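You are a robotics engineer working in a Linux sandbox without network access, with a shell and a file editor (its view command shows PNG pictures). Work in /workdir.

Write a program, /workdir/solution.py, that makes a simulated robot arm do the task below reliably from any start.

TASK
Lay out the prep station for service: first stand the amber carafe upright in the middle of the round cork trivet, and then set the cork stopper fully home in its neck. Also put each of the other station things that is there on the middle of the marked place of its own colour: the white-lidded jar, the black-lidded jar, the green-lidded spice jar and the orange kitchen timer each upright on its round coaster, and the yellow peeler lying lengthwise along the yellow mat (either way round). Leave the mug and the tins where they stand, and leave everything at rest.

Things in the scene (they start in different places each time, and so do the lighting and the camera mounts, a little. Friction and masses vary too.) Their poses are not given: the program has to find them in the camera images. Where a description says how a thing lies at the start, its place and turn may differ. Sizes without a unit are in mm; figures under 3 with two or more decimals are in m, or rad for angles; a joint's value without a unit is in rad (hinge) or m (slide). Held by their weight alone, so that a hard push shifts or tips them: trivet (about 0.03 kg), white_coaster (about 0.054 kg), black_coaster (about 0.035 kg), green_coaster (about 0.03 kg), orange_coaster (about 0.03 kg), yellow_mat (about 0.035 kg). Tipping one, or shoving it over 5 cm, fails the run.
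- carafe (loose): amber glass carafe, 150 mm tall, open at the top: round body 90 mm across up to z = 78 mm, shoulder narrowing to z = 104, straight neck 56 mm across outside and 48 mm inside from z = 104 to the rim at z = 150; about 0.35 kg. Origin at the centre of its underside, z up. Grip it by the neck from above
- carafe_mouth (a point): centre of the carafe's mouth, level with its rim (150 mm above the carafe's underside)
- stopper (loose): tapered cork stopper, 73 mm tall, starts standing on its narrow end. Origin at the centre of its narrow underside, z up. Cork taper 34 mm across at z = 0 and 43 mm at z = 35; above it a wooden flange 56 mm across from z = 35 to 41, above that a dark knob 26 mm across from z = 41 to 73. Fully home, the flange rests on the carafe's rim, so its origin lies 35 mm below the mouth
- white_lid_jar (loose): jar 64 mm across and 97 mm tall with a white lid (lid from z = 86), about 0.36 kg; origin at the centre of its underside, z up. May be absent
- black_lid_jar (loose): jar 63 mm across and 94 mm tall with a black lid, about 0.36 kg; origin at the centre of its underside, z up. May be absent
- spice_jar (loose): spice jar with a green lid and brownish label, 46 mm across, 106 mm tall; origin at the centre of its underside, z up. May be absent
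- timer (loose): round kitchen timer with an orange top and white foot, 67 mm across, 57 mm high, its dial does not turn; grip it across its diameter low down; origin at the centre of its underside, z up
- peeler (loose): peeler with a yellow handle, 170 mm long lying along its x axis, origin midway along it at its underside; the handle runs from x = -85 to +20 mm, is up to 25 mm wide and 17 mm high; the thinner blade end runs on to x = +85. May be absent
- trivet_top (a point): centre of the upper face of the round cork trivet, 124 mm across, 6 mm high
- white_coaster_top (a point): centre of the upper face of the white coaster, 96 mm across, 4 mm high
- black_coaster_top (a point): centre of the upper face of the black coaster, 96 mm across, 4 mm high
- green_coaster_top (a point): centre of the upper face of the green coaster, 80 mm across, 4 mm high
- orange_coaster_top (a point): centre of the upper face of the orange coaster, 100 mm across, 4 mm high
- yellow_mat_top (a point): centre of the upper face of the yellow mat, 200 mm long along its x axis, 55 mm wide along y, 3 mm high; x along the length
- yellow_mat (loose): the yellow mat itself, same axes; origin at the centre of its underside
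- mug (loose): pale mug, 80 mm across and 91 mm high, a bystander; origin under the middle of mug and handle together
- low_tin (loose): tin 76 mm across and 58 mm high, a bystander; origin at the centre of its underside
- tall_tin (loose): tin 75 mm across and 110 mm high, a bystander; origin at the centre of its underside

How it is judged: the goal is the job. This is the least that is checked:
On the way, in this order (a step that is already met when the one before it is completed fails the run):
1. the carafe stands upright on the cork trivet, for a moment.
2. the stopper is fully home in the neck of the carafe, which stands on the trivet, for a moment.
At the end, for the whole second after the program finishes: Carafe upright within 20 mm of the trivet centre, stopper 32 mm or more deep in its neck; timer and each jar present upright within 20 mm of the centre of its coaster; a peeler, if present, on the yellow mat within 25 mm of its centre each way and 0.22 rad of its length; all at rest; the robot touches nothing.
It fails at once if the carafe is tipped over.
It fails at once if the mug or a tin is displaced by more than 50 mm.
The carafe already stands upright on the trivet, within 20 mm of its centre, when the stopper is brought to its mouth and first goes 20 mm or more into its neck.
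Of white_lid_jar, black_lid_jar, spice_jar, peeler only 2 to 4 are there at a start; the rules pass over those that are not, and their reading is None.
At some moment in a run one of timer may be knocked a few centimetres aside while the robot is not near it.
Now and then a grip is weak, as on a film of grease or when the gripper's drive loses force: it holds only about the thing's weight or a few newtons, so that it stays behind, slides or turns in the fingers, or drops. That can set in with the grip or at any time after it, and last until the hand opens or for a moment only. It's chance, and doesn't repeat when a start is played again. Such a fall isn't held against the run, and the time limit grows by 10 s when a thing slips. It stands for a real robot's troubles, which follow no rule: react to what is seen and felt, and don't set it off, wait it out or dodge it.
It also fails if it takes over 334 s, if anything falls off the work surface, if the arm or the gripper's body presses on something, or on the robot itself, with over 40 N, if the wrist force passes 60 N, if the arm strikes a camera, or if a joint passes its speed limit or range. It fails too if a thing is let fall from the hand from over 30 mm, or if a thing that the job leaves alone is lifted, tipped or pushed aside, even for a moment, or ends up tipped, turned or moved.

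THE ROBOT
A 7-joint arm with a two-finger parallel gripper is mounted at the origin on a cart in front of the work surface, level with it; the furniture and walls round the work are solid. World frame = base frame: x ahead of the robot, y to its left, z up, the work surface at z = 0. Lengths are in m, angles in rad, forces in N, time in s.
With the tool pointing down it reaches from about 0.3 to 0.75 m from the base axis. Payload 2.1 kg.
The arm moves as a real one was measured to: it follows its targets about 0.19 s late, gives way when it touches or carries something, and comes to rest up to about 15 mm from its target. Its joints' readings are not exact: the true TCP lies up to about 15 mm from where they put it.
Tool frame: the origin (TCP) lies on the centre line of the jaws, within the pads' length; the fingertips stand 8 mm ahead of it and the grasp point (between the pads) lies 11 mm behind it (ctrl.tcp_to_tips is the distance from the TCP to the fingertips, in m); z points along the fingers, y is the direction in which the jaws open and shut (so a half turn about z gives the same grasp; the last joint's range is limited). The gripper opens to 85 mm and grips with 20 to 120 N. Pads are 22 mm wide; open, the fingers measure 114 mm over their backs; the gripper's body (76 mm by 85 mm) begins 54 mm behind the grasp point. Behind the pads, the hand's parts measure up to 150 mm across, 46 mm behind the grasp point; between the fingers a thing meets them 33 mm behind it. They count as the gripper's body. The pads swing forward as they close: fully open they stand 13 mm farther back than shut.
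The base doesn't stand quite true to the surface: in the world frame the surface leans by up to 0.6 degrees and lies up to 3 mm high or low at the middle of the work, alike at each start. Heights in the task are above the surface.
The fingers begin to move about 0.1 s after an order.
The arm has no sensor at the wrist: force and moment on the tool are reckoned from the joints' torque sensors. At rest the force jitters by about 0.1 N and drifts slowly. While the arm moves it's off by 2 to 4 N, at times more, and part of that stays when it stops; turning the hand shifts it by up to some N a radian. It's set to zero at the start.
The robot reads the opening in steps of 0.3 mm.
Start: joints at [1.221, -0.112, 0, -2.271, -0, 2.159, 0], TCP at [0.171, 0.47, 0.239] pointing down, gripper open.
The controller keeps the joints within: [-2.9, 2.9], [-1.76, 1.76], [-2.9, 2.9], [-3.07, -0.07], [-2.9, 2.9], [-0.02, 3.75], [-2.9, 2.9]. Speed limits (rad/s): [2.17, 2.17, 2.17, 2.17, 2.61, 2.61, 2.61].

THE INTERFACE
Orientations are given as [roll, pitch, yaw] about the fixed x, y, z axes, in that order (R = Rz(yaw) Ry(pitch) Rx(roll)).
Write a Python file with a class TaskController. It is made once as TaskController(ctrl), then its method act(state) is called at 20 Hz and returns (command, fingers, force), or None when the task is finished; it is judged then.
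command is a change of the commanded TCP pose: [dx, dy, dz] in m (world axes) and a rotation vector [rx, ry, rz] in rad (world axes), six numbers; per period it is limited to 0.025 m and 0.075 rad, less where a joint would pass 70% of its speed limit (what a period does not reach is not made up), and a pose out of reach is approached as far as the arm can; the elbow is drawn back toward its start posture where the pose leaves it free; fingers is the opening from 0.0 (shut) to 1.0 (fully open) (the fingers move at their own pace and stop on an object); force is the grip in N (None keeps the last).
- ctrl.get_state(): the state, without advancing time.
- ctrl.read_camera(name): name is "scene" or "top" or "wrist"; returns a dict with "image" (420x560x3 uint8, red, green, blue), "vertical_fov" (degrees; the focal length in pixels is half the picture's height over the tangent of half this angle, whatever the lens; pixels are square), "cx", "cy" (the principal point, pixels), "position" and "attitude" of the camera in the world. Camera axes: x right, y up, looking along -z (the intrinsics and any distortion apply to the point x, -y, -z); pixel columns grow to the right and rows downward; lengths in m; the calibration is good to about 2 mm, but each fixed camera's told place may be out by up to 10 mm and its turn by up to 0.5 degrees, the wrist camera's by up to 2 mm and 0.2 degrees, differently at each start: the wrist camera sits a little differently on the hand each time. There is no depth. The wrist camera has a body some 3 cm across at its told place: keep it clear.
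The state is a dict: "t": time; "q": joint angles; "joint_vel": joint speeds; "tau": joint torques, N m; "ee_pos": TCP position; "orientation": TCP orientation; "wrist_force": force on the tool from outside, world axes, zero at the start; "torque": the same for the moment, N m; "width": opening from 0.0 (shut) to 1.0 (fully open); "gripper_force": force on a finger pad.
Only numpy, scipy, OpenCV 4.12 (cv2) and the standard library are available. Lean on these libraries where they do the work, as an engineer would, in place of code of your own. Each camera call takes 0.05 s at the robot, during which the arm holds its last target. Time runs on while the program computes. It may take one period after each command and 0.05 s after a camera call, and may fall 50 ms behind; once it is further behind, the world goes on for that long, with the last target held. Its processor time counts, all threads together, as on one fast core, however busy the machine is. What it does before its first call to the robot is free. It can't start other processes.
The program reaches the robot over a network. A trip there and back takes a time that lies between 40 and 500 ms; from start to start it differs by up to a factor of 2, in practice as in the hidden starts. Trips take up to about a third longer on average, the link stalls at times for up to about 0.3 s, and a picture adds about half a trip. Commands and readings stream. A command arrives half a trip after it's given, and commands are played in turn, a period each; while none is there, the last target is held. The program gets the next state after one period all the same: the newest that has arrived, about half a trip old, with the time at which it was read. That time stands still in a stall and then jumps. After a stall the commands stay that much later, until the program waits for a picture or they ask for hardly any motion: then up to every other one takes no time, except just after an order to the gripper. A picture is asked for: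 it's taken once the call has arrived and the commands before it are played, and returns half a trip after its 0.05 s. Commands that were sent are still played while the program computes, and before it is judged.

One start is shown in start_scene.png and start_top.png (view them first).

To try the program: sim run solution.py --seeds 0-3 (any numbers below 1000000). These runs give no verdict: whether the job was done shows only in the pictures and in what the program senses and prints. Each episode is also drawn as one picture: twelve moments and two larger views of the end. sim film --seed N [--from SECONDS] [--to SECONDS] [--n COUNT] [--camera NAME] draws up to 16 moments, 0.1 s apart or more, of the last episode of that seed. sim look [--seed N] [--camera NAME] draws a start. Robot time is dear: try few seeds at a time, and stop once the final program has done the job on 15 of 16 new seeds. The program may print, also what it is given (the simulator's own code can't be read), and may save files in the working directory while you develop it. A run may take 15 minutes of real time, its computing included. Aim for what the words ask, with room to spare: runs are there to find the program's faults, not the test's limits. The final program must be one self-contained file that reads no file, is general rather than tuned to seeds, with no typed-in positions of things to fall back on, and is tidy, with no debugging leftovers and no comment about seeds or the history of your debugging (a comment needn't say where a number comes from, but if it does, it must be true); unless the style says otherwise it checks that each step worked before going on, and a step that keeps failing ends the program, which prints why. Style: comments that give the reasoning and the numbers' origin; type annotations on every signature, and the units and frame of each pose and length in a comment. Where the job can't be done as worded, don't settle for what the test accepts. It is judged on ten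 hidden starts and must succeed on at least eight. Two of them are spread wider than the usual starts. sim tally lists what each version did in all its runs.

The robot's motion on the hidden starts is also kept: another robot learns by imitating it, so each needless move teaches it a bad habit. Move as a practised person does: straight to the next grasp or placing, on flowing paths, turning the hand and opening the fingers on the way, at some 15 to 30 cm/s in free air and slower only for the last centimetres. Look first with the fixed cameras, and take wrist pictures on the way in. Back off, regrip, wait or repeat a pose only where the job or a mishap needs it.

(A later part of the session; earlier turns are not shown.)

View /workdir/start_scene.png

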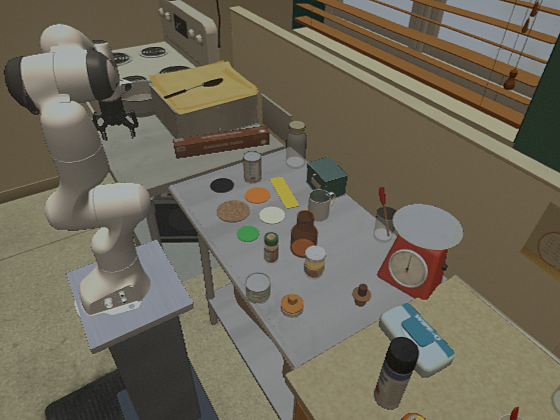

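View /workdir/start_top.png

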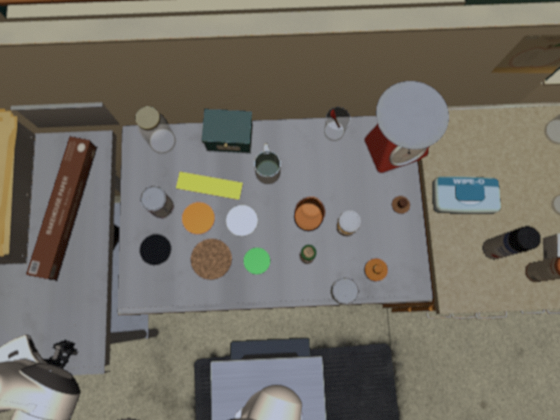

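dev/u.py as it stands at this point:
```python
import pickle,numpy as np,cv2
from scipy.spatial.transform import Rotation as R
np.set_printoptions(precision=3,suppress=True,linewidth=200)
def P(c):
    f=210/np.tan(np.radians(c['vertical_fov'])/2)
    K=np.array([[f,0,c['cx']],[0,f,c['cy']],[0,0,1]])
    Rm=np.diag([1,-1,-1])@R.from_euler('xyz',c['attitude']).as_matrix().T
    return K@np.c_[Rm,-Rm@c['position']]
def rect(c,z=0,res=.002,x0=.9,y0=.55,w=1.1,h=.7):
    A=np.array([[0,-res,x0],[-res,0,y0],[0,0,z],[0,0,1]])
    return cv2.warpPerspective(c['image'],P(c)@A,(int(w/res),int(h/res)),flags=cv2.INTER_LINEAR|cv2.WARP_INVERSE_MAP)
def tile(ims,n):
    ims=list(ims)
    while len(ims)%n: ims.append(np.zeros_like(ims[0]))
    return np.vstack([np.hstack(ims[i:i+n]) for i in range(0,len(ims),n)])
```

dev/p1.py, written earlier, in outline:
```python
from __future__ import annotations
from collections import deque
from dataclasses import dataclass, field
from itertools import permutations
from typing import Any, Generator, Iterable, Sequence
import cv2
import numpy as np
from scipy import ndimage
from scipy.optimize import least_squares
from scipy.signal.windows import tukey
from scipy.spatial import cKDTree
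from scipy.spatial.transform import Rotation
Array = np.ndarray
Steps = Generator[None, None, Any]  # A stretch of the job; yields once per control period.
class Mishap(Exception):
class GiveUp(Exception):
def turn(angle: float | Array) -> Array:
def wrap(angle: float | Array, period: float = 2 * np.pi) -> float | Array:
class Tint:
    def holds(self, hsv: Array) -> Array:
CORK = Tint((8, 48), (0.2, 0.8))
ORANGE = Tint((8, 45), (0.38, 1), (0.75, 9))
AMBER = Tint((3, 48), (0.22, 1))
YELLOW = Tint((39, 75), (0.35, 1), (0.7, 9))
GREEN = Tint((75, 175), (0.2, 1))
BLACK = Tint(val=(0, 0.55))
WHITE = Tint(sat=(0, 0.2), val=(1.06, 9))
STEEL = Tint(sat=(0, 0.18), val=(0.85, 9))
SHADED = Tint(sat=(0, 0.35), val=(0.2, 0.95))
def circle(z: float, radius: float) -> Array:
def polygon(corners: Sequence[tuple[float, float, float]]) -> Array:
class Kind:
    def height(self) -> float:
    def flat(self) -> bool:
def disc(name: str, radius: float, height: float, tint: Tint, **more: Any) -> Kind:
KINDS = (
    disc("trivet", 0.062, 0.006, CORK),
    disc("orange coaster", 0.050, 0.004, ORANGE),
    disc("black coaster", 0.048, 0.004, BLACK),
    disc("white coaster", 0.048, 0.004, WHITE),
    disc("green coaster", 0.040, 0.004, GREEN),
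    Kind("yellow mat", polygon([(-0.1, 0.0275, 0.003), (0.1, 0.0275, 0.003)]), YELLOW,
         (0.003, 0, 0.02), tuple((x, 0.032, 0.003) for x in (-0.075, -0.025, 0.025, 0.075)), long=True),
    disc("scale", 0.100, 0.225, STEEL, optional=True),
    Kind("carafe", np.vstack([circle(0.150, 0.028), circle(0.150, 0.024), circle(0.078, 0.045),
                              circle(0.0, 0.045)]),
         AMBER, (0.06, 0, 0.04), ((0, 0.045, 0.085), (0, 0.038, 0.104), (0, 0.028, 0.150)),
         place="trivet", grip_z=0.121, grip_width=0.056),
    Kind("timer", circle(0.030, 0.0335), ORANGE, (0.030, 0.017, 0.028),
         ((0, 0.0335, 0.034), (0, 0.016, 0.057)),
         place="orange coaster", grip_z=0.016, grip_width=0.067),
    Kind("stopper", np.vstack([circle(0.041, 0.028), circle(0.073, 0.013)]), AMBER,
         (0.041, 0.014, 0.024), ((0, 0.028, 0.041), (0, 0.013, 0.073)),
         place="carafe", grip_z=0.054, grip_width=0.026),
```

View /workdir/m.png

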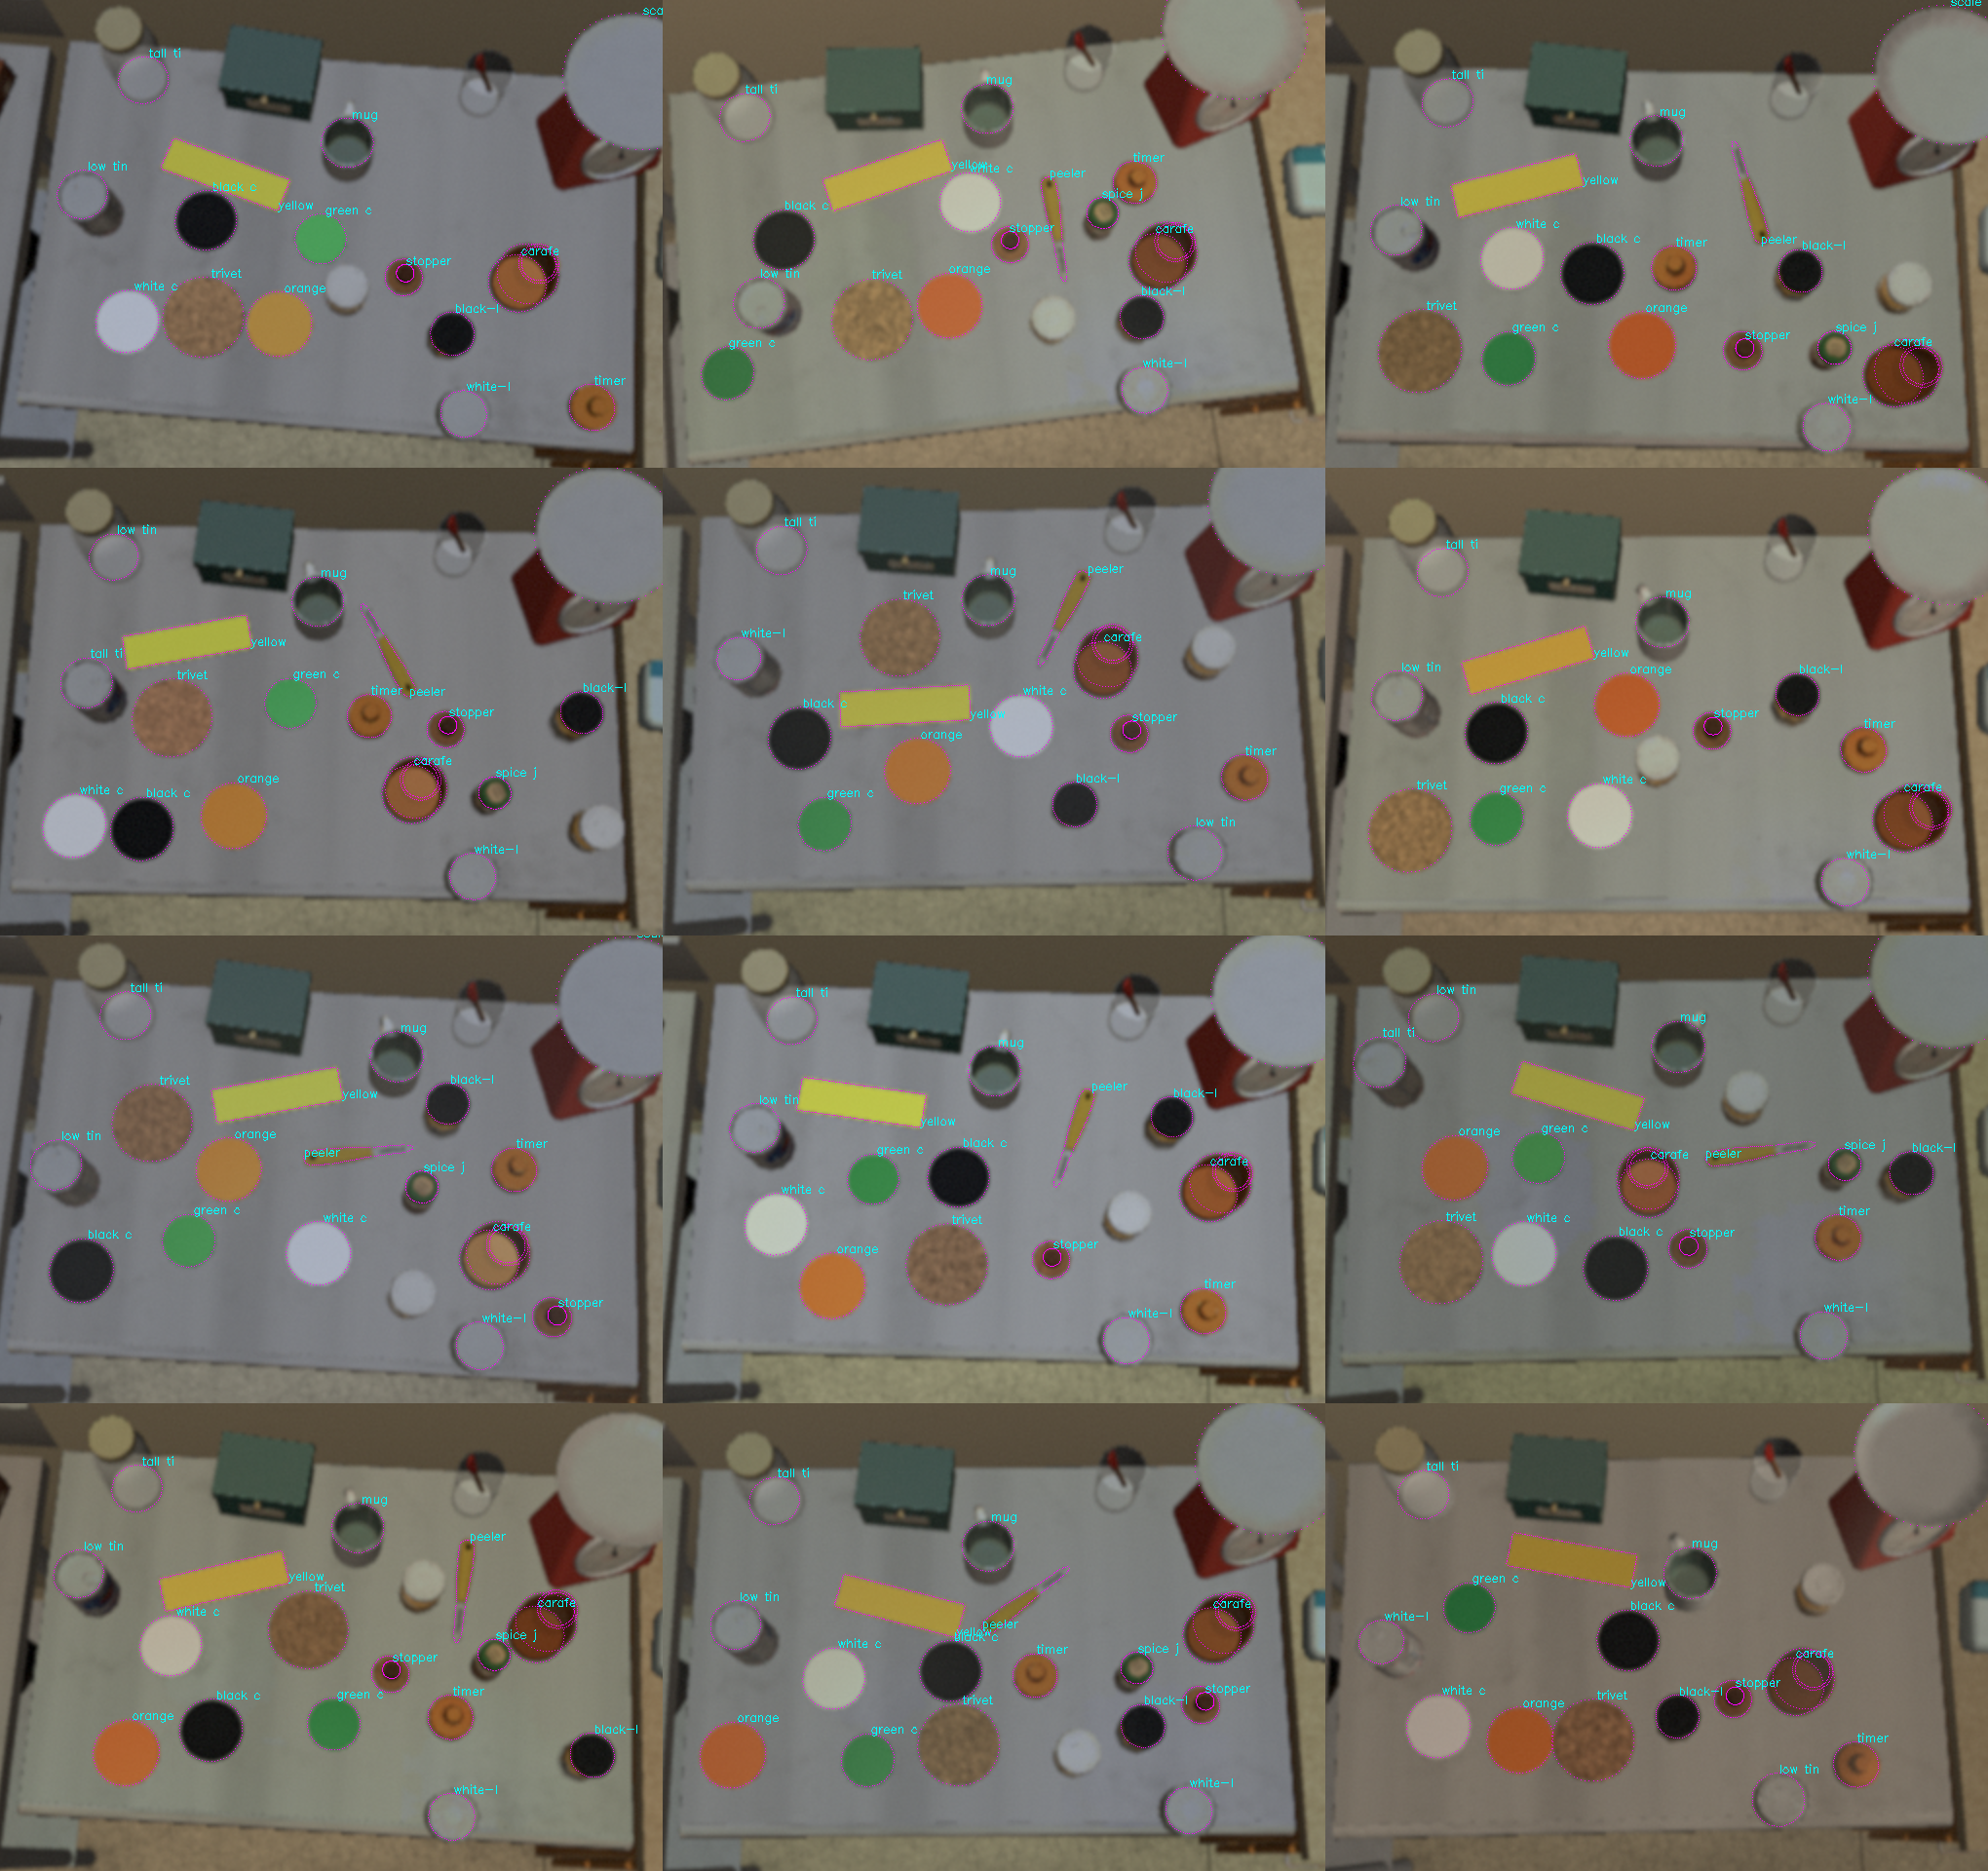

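```bash
cd /workdir; cat > dev/t2.py <<'E'
from u import *
from p1 import *
import time,sys
K={k.name:k for k in KINDS}
for k in range(24):
    d=pickle.load(open(f'data/start_{k}.pkl','rb'));v=View(d['top'],10);sv=View(d['scene'],14)
    taken=[];sh=[]
    for kind in KINDS[:5]:
        p=v.search(kind,WORK_AREA,0.,1e-4,taken)[0].pose;taken+=list(cylinders(kind,p))
        s=sv.search(kind,Window(p[:2],(.04,.04),.003),0,1e-4)
        if s and s[0].support>.6: sh.append((s[0].pose-p)[:2])
    print(k,len(v.edges),np.median(sh,0)*1e3,np.ptp(sh,0)*1e3); sh=np.r_[np.median(sh,0),0,0]
    for kind in (disc('w',.0305,.095,STEEL),K['low tin'],K['tall tin']):
        o=[]
        for s in v.search(kind,WORK_AREA,0.,1e-4,taken)[:3]:
            p=s.pose;ss=sv.fit(kind,p+sh,1e-4)
            px=v.project(placed(circle(kind.height,.02)[:,:3],p)).astype(int);V=np.median(v._hsv(v.image[None,px[:,1],px[:,0]])[0,:,2])
            dirn=sv.eye[:2]-p[:2];dirn/=np.linalg.norm(dirn)
            am=sv.share(np.array([[*(p[:2]+sh[:2]+.03*turn(a)@dirn),z] for a in np.linspace(-.8,.8,7) for z in np.linspace(.03,.07,6)]),AMBER)
            o.append(f'({p[0]:.2f},{p[1]:5.2f}) t{s.support:.2f} s{ss.support:.2f} V{V:.2f} a{am:.2f}')
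        print('   ',kind.name[:3].ljust(3),' | '.join(o))
E
python3 dev/t2.py
```

```text
0 24474 [12.639 -6.693] [1.714 3.691]
    w   (0.53,-0.39) t1.00 s1.00 V1.25 a0.79 | (0.31,-0.21) t0.80 s0.14 V1.09 a0.00 | (0.79,-0.21) t0.77 s0.28 V1.05 a0.00
    low (0.31,-0.21) t0.94 s0.95 V1.10 a0.00 | (0.62, 0.36) t0.84 s0.39 V1.07 a0.19 | (0.80, 0.31) t0.72 s0.19 V1.03 a0.00
    tal (0.61, 0.35) t0.88 s0.75 V1.07 a0.12 | (0.31,-0.20) t0.84 s0.16 V1.09 a0.00 | (0.77, 0.29) t0.77 s0.36 V1.03 a0.00
1 24391 [-2.151 12.242] [1.855 4.774]
    w   (0.38,-0.42) t1.00 s1.00 V1.20 a0.86 | (0.32,-0.23) t0.88 s0.11 V1.10 a0.00 | (0.64, 0.34) t0.81 s0.55 V1.13 a0.00
    low (0.66, 0.35) t0.88 s0.25 V1.14 a0.00 | (0.32,-0.24) t0.81 s0.91 V1.10 a0.00 | (0.81, 0.29) t0.70 s0.41 V1.05 a0.00
    tal (0.64, 0.34) t0.86 s0.70 V1.14 a0.00 | (0.79, 0.27) t0.78 s0.28 V1.04 a0.00 | (0.32,-0.23) t0.78 s0.09 V1.09 a0.00
2 25246 [-3.652  5.094] [1.779 5.951]
    w   (0.49,-0.34) t0.89 s1.00 V1.24 a0.69 | (0.33,-0.24) t0.83 s0.25 V1.11 a0.00 | (0.80,-0.24) t0.72 s0.30 V1.01 a0.00
    low (0.33,-0.24) t0.83 s0.91 V1.12 a0.00 | (0.70, 0.18) t0.78 s0.31 V1.11 a0.10 | (0.80, 0.29) t0.70 s0.20 V1.01 a0.00
    tal (0.68, 0.17) t0.89 s0.91 V1.10 a0.17 | (0.33,-0.23) t0.83 s0.20 V1.12 a0.00 | (0.78, 0.27) t0.78 s0.28 V1.00 a0.00
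3 26056 [-10.884  13.083] [1.23  6.297]
    w   (0.63,-0.06) t1.00 s0.98 V1.23 a0.98 | (0.80,-0.23) t0.75 s0.19 V1.05 a0.00 | (0.33,-0.30) t0.70 s0.05 V1.06 a0.00
    low (0.34,-0.31) t0.81 s0.92 V1.07 a0.00 | (0.66, 0.37) t0.75 s0.41 V1.16 a0.14 | (0.82, 0.30) t0.72 s0.17 V1.02 a0.00
    tal (0.33,-0.30) t0.86 s0.11 V1.07 a0.00 | (0.79, 0.28) t0.83 s0.27 V1.01 a0.00 | (0.64, 0.35) t0.81 s0.86 V1.16 a0.14
4 24522 [-2.424 -1.415] [5.432 4.852]
    w   (0.48,-0.28) t1.00 s0.97 V1.25 a0.74 | (0.32,-0.25) t0.81 s0.14 V1.10 a0.00 | (0.78,-0.22) t0.72 s0.14 V1.06 a0.00
    low (0.32,-0.25) t0.94 s0.89 V1.10 a0.02 | (0.80, 0.30) t0.73 s0.17 V1.06 a0.00 | (0.59, 0.37) t0.67 s0.36 V1.09 a0.05
    tal (0.32,-0.24) t0.91 s0.16 V1.10 a0.00 | (0.77, 0.27) t0.78 s0.25 V1.06 a0.00 | (0.57, 0.36) t0.75 s0.73 V1.10 a0.00
5 25963 [-7.851 -2.459] [5.569 5.824]
    w   (0.37,-0.42) t0.98 s1.00 V1.25 a0.86 | (0.32,-0.28) t0.78 s0.12 V1.09 a0.26 | (0.79,-0.23) t0.70 s0.23 V1.04 a0.00
    low (0.32,-0.29) t0.89 s0.91 V1.09 a0.33 | (0.80, 0.29) t0.81 s0.34 V1.05 a0.00 | (0.60, 0.32) t0.73 s0.31 V1.09 a0.21
    tal (0.32,-0.28) t0.92 s0.25 V1.09 a0.14 | (0.60, 0.31) t0.83 s0.64 V1.09 a0.38 | (0.78, 0.28) t0.75 s0.12 V1.05 a0.00
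6 23698 [ 6.993 22.809] [3.486 6.11 ]
    w   (0.32,-0.23) t0.91 s0.09 V1.08 a0.00 | (0.79,-0.23) t0.77 s0.30 V1.06 a0.00 | (0.64, 0.36) t0.58 s0.41 V1.09 a0.10
    low (0.32,-0.23) t0.86 s0.94 V1.09 a0.00 | (0.66, 0.38) t0.86 s0.36 V1.08 a0.05 | (0.80, 0.29) t0.67 s0.19 V1.06 a0.00
    tal (0.64, 0.36) t0.80 s0.86 V1.08 a0.05 | (0.78, 0.27) t0.78 s0.38 V1.06 a0.00 | (0.32,-0.23) t0.78 s0.09 V1.09 a0.00
7 25514 [-0.392  4.176] [3.608 3.375]
    w   (0.80,-0.23) t0.73 s0.14 V1.06 a0.00 | (0.33,-0.30) t0.70 s0.09 V1.10 a0.00 | (0.58, 0.19) t0.66 s0.39 V1.09 a0.00
    low (0.33,-0.30) t0.83 s0.89 V1.10 a0.00 | (0.59, 0.19) t0.83 s0.27 V1.09 a0.00 | (0.80, 0.29) t0.73 s0.44 V1.05 a0.00
    tal (0.58, 0.19) t0.92 s0.88 V1.09 a0.00 | (0.33,-0.29) t0.86 s0.08 V1.10 a0.00 | (0.78, 0.28) t0.77 s0.36 V1.05 a0.00
8 25677 [ 9.19  -4.473] [1.43 6.79]
    w   (0.51,-0.19) t0.97 s0.98 V1.25 a0.71 | (0.79,-0.23) t0.75 s0.27 V1.05 a0.00 | (0.57, 0.35) t0.70 s0.80 V1.10 a0.00
    low (0.32,-0.27) t0.91 s0.89 V1.09 a0.00 | (0.81, 0.29) t0.77 s0.25 V1.04 a0.00 | (0.58, 0.36) t0.77 s0.36 V1.11 a0.02
    tal (0.32,-0.27) t0.84 s0.03 V1.09 a0.00 | (0.57, 0.35) t0.83 s0.77 V1.11 a0.00 | (0.78, 0.28) t0.75 s0.12 V1.04 a0.00
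9 25467 [-10.657  15.621] [1.521 6.858]
    w   (0.50,-0.05) t1.00 s1.00 V1.24 a0.98 | (0.33,-0.23) t0.94 s0.09 V1.09 a0.02 | (0.80,-0.23) t0.73 s0.22 V1.06 a0.00
    low (0.62, 0.36) t0.83 s0.39 V1.09 a0.00 | (0.33,-0.23) t0.78 s0.94 V1.09 a0.02 | (0.81, 0.30) t0.77 s0.22 V1.06 a0.00
    tal (0.61, 0.35) t0.91 s0.72 V1.09 a0.00 | (0.79, 0.28) t0.77 s0.33 V1.05 a0.00 | (0.33,-0.22) t0.73 s0.11 V1.09 a0.00
10 26576 [12.592 14.319] [2.987 5.894]
    w   (0.43,-0.13) t1.00 s0.97 V1.27 a0.64 | (0.31,-0.24) t0.72 s0.11 V1.13 a0.00 | (0.79,-0.22) t0.72 s0.25 V1.07 a0.00
    low (0.32,-0.24) t0.83 s0.94 V1.15 a0.00 | (0.51, 0.30) t0.78 s0.41 V1.07 a0.02 | (0.81, 0.30) t0.67 s0.19 V1.06 a0.00
    tal (0.50, 0.28) t0.89 s0.72 V1.07 a0.02 | (0.32,-0.24) t0.83 s0.16 V1.15 a0.00 | (0.78, 0.29) t0.72 s0.30 V1.07 a0.00
11 24727 [-1.203 -6.074] [1.073 4.46 ]
    w   (0.51,-0.39) t1.00 s0.94 V1.23 a0.88 | (0.78,-0.23) t0.78 s0.22 V1.05 a0.00 | (0.31,-0.27) t0.72 s0.19 V1.07 a0.00
    low (0.31,-0.28) t0.89 s0.88 V1.07 a0.00 | (0.58, 0.35) t0.81 s0.34 V1.10 a0.12 | (0.78, 0.29) t0.78 s0.20 V1.06 a0.00
    tal (0.76, 0.27) t0.88 s0.36 V1.07 a0.00 | (0.57, 0.33) t0.86 s0.67 V1.10 a0.17 | (0.31,-0.27) t0.81 s0.16 V1.07 a0.00
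12 25591 [ -1.416 -17.718] [1.99  3.611]
    w   (0.39,-0.43) t0.94 s1.00 V1.26 a0.74 | (0.32,-0.24) t0.84 s0.56 V1.10 a0.00 | (0.79,-0.22) t0.70 s0.19 V1.06 a0.00
    low (0.32,-0.24) t0.80 s0.95 V1.11 a0.00 | (0.81, 0.30) t0.77 s0.30 V1.06 a0.00 | (0.60, 0.33) t0.70 s0.23 V1.10 a0.17
    tal (0.32,-0.24) t0.80 s0.12 V1.11 a0.00 | (0.78, 0.29) t0.72 s0.20 V1.06 a0.00 | (0.59, 0.31) t0.72 s0.83 V1.10 a0.07
13 24587 [-11.298  -4.858] [1.584 3.074]
    w   (0.64,-0.34) t0.94 s1.00 V1.23 a0.93 | (0.34,-0.31) t0.75 s0.00 V1.07 a0.00 | (0.64, 0.34) t0.72 s0.72 V1.08 a0.00
    low (0.35,-0.31) t0.91 s0.92 V1.07 a0.00 | (0.65, 0.36) t0.86 s0.34 V1.08 a0.00 | (0.35,-0.32) t0.86 s0.92 V1.07 a0.00
    tal (0.64, 0.34) t0.84 s0.80 V1.08 a0.00 | (0.34,-0.30) t0.83 s0.06 V1.07 a0.00 | (0.80, 0.28) t0.77 s0.30 V1.06 a0.00
14 25710 [ 2.747 11.221] [1.815 3.255]
    w   (0.50,-0.03) t0.92 s0.94 V1.24 a0.86 | (0.59, 0.34) t0.73 s0.48 V1.05 a0.00 | (0.33,-0.29) t0.72 s0.05 V1.11 a0.00
    low (0.60, 0.36) t0.88 s0.45 V1.06 a0.00 | (0.33,-0.29) t0.81 s0.95 V1.12 a0.00 | (0.80, 0.31) t0.72 s0.22 V1.08 a0.00
    tal (0.33,-0.28) t0.84 s0.08 V1.12 a0.00 | (0.59, 0.34) t0.84 s0.59 V1.06 a0.00 | (0.77, 0.29) t0.61 s0.44 V1.07 a0.00
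15 24489 [-0.353 -7.131] [2.587 2.872]
    w   (0.40,-0.15) t1.00 s0.94 V1.25 a0.93 | (0.33,-0.25) t0.92 s0.05 V1.10 a0.05 | (0.79,-0.22) t0.75 s0.20 V1.06 a0.00
    low (0.34,-0.25) t0.81 s0.97 V1.10 a0.07 | (0.56, 0.38) t0.77 s0.47 V1.09 a0.00 | (0.80, 0.30) t0.73 s0.33 V1.06 a0.00
    tal (0.33,-0.24) t0.80 s0.12 V1.10 a0.00 | (0.78, 0.29) t0.72 s0.12 V1.06 a0.00 | (0.55, 0.36) t0.72 s0.89 V1.09 a0.00
16 27010 [10.428 16.459] [2.78  7.263]
    w   (0.50,-0.24) t1.00 s0.95 V1.25 a0.93 | (0.31,-0.23) t0.89 s0.22 V1.08 a0.10 | (0.79,-0.24) t0.72 s0.20 V1.05 a0.00
    low (0.31,-0.23) t0.88 s0.95 V1.09 a0.10 | (0.62, 0.32) t0.80 s0.25 V1.09 a0.19 | (0.80, 0.29) t0.70 s0.31 V1.04 a0.00
    tal (0.60, 0.31) t0.84 s0.78 V1.09 a0.17 | (0.31,-0.23) t0.83 s0.25 V1.08 a0.07 | (0.77, 0.27) t0.78 s0.36 V1.03 a0.00
17 22298 [10.414  6.872] [2.229 3.785]
    w   (0.66,-0.16) t0.94 s0.98 V1.25 a0.98 | (0.78,-0.22) t0.73 s0.27 V1.04 a0.00 | (0.31,-0.26) t0.69 s0.19 V1.08 a0.00
    low (0.31,-0.26) t0.84 s0.94 V1.09 a0.00 | (0.79, 0.30) t0.75 s0.27 V1.03 a0.00 | (0.73, 0.38) t0.72 s0.33 V1.11 a0.00
    tal (0.77, 0.28) t0.83 s0.31 V1.03 a0.00 | (0.31,-0.25) t0.80 s0.16 V1.09 a0.00 | (0.71, 0.36) t0.66 s0.92 V1.11 a0.00
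18 24855 [ 8.259 -5.521] [4.681 6.882]
    w   (0.32,-0.20) t0.91 s0.11 V1.13 a0.00 | (0.66,-0.15) t0.91 s0.98 V1.21 a0.79 | (0.79,-0.22) t0.78 s0.27 V1.05 a0.00
    low (0.66, 0.37) t0.94 s0.34 V1.08 a0.21 | (0.33,-0.21) t0.81 s0.91 V1.12 a0.00 | (0.80, 0.30) t0.69 s0.38 V1.05 a0.00
    tal (0.64, 0.35) t0.95 s0.75 V1.08 a0.19 | (0.78, 0.28) t0.83 s0.44 V1.04 a0.00 | (0.33,-0.20) t0.67 s0.12 V1.12 a0.00
19 25585 [-22.114 -10.139] [0.928 3.606]
    w   (0.41,-0.15) t0.97 s0.91 V1.29 a0.93 | (0.33,-0.31) t0.78 s0.19 V1.10 a0.00 | (0.60, 0.34) t0.72 s0.95 V1.06 a0.00
    low (0.61, 0.36) t0.91 s0.27 V1.06 a0.00 | (0.33,-0.32) t0.89 s0.88 V1.10 a0.00 | (0.33,-0.31) t0.77 s0.88 V1.11 a0.00
    tal (0.60, 0.34) t0.92 s0.62 V1.06 a0.00 | (0.33,-0.30) t0.75 s0.20 V1.11 a0.00 | (0.79, 0.29) t0.66 s0.16 V1.05 a0.00
20 22123 [11.876  8.908] [3.488 3.235]
    w   (0.64,-0.31) t0.97 s0.88 V1.22 a0.95 | (0.56, 0.33) t0.84 s0.47 V1.08 a0.00 | (0.33,-0.24) t0.72 s0.23 V1.08 a0.00
    low (0.33,-0.24) t0.91 s0.81 V1.08 a0.00 | (0.58, 0.35) t0.73 s0.33 V1.09 a0.00 | (0.80, 0.29) t0.66 s0.28 V1.23 a0.00
    tal (0.33,-0.23) t0.89 s0.17 V1.08 a0.00 | (0.56, 0.33) t0.72 s0.58 V1.09 a0.00 | (0.78, 0.28) t0.70 s0.20 V1.23 a0.00
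21 24659 [-2.162  7.067] [1.956 5.723]
    w   (0.56,-0.13) t1.00 s0.86 V1.25 a0.98 | (0.33,-0.21) t0.92 s0.19 V1.10 a0.02 | (0.81,-0.22) t0.73 s0.28 V1.04 a0.00
    low (0.82, 0.30) t0.94 s0.19 V1.05 a0.00 | (0.34,-0.22) t0.89 s0.86 V1.11 a0.02 | (0.61, 0.38) t0.69 s0.47 V1.08 a0.14
    tal (0.34,-0.21) t0.86 s0.11 V1.11 a0.02 | (0.80, 0.29) t0.73 s0.09 V1.04 a0.00 | (0.59, 0.37) t0.72 s0.84 V1.08 a0.19
22 24570 [-11.064   1.61 ] [2.047 4.468]
    w   (0.46,-0.42) t1.00 s1.00 V1.26 a0.95 | (0.31,-0.28) t0.77 s0.20 V1.09 a0.00 | (0.79,-0.23) t0.72 s0.22 V1.07 a0.00
    low (0.31,-0.28) t0.84 s0.78 V1.10 a0.00 | (0.80, 0.29) t0.73 s0.25 V1.06 a0.00 | (0.60, 0.36) t0.70 s0.36 V1.09 a0.14
    tal (0.60, 0.35) t0.83 s0.80 V1.10 a0.14 | (0.31,-0.27) t0.78 s0.09 V1.10 a0.00 | (0.78, 0.28) t0.77 s0.16 V1.06 a0.00
23 26236 [ 1.037 14.464] [1.797 6.804]
    w   (0.59, 0.30) t0.84 s0.97 V1.09 a0.00 | (0.32,-0.20) t0.77 s0.16 V1.11 a0.00 | (0.79,-0.24) t0.67 s0.20 V1.11 a0.00
    low (0.60, 0.31) t0.86 s0.36 V1.09 a0.00 | (0.33,-0.21) t0.77 s0.92 V1.11 a0.00 | (0.80, 0.28) t0.73 s0.83 V1.07 a0.00
    tal (0.78, 0.26) t0.83 s0.20 V1.07 a0.00 | (0.59, 0.30) t0.83 s0.86 V1.09 a0.00 | (0.83,-0.25) t0.80 s0.70 V0.72 a0.02
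```

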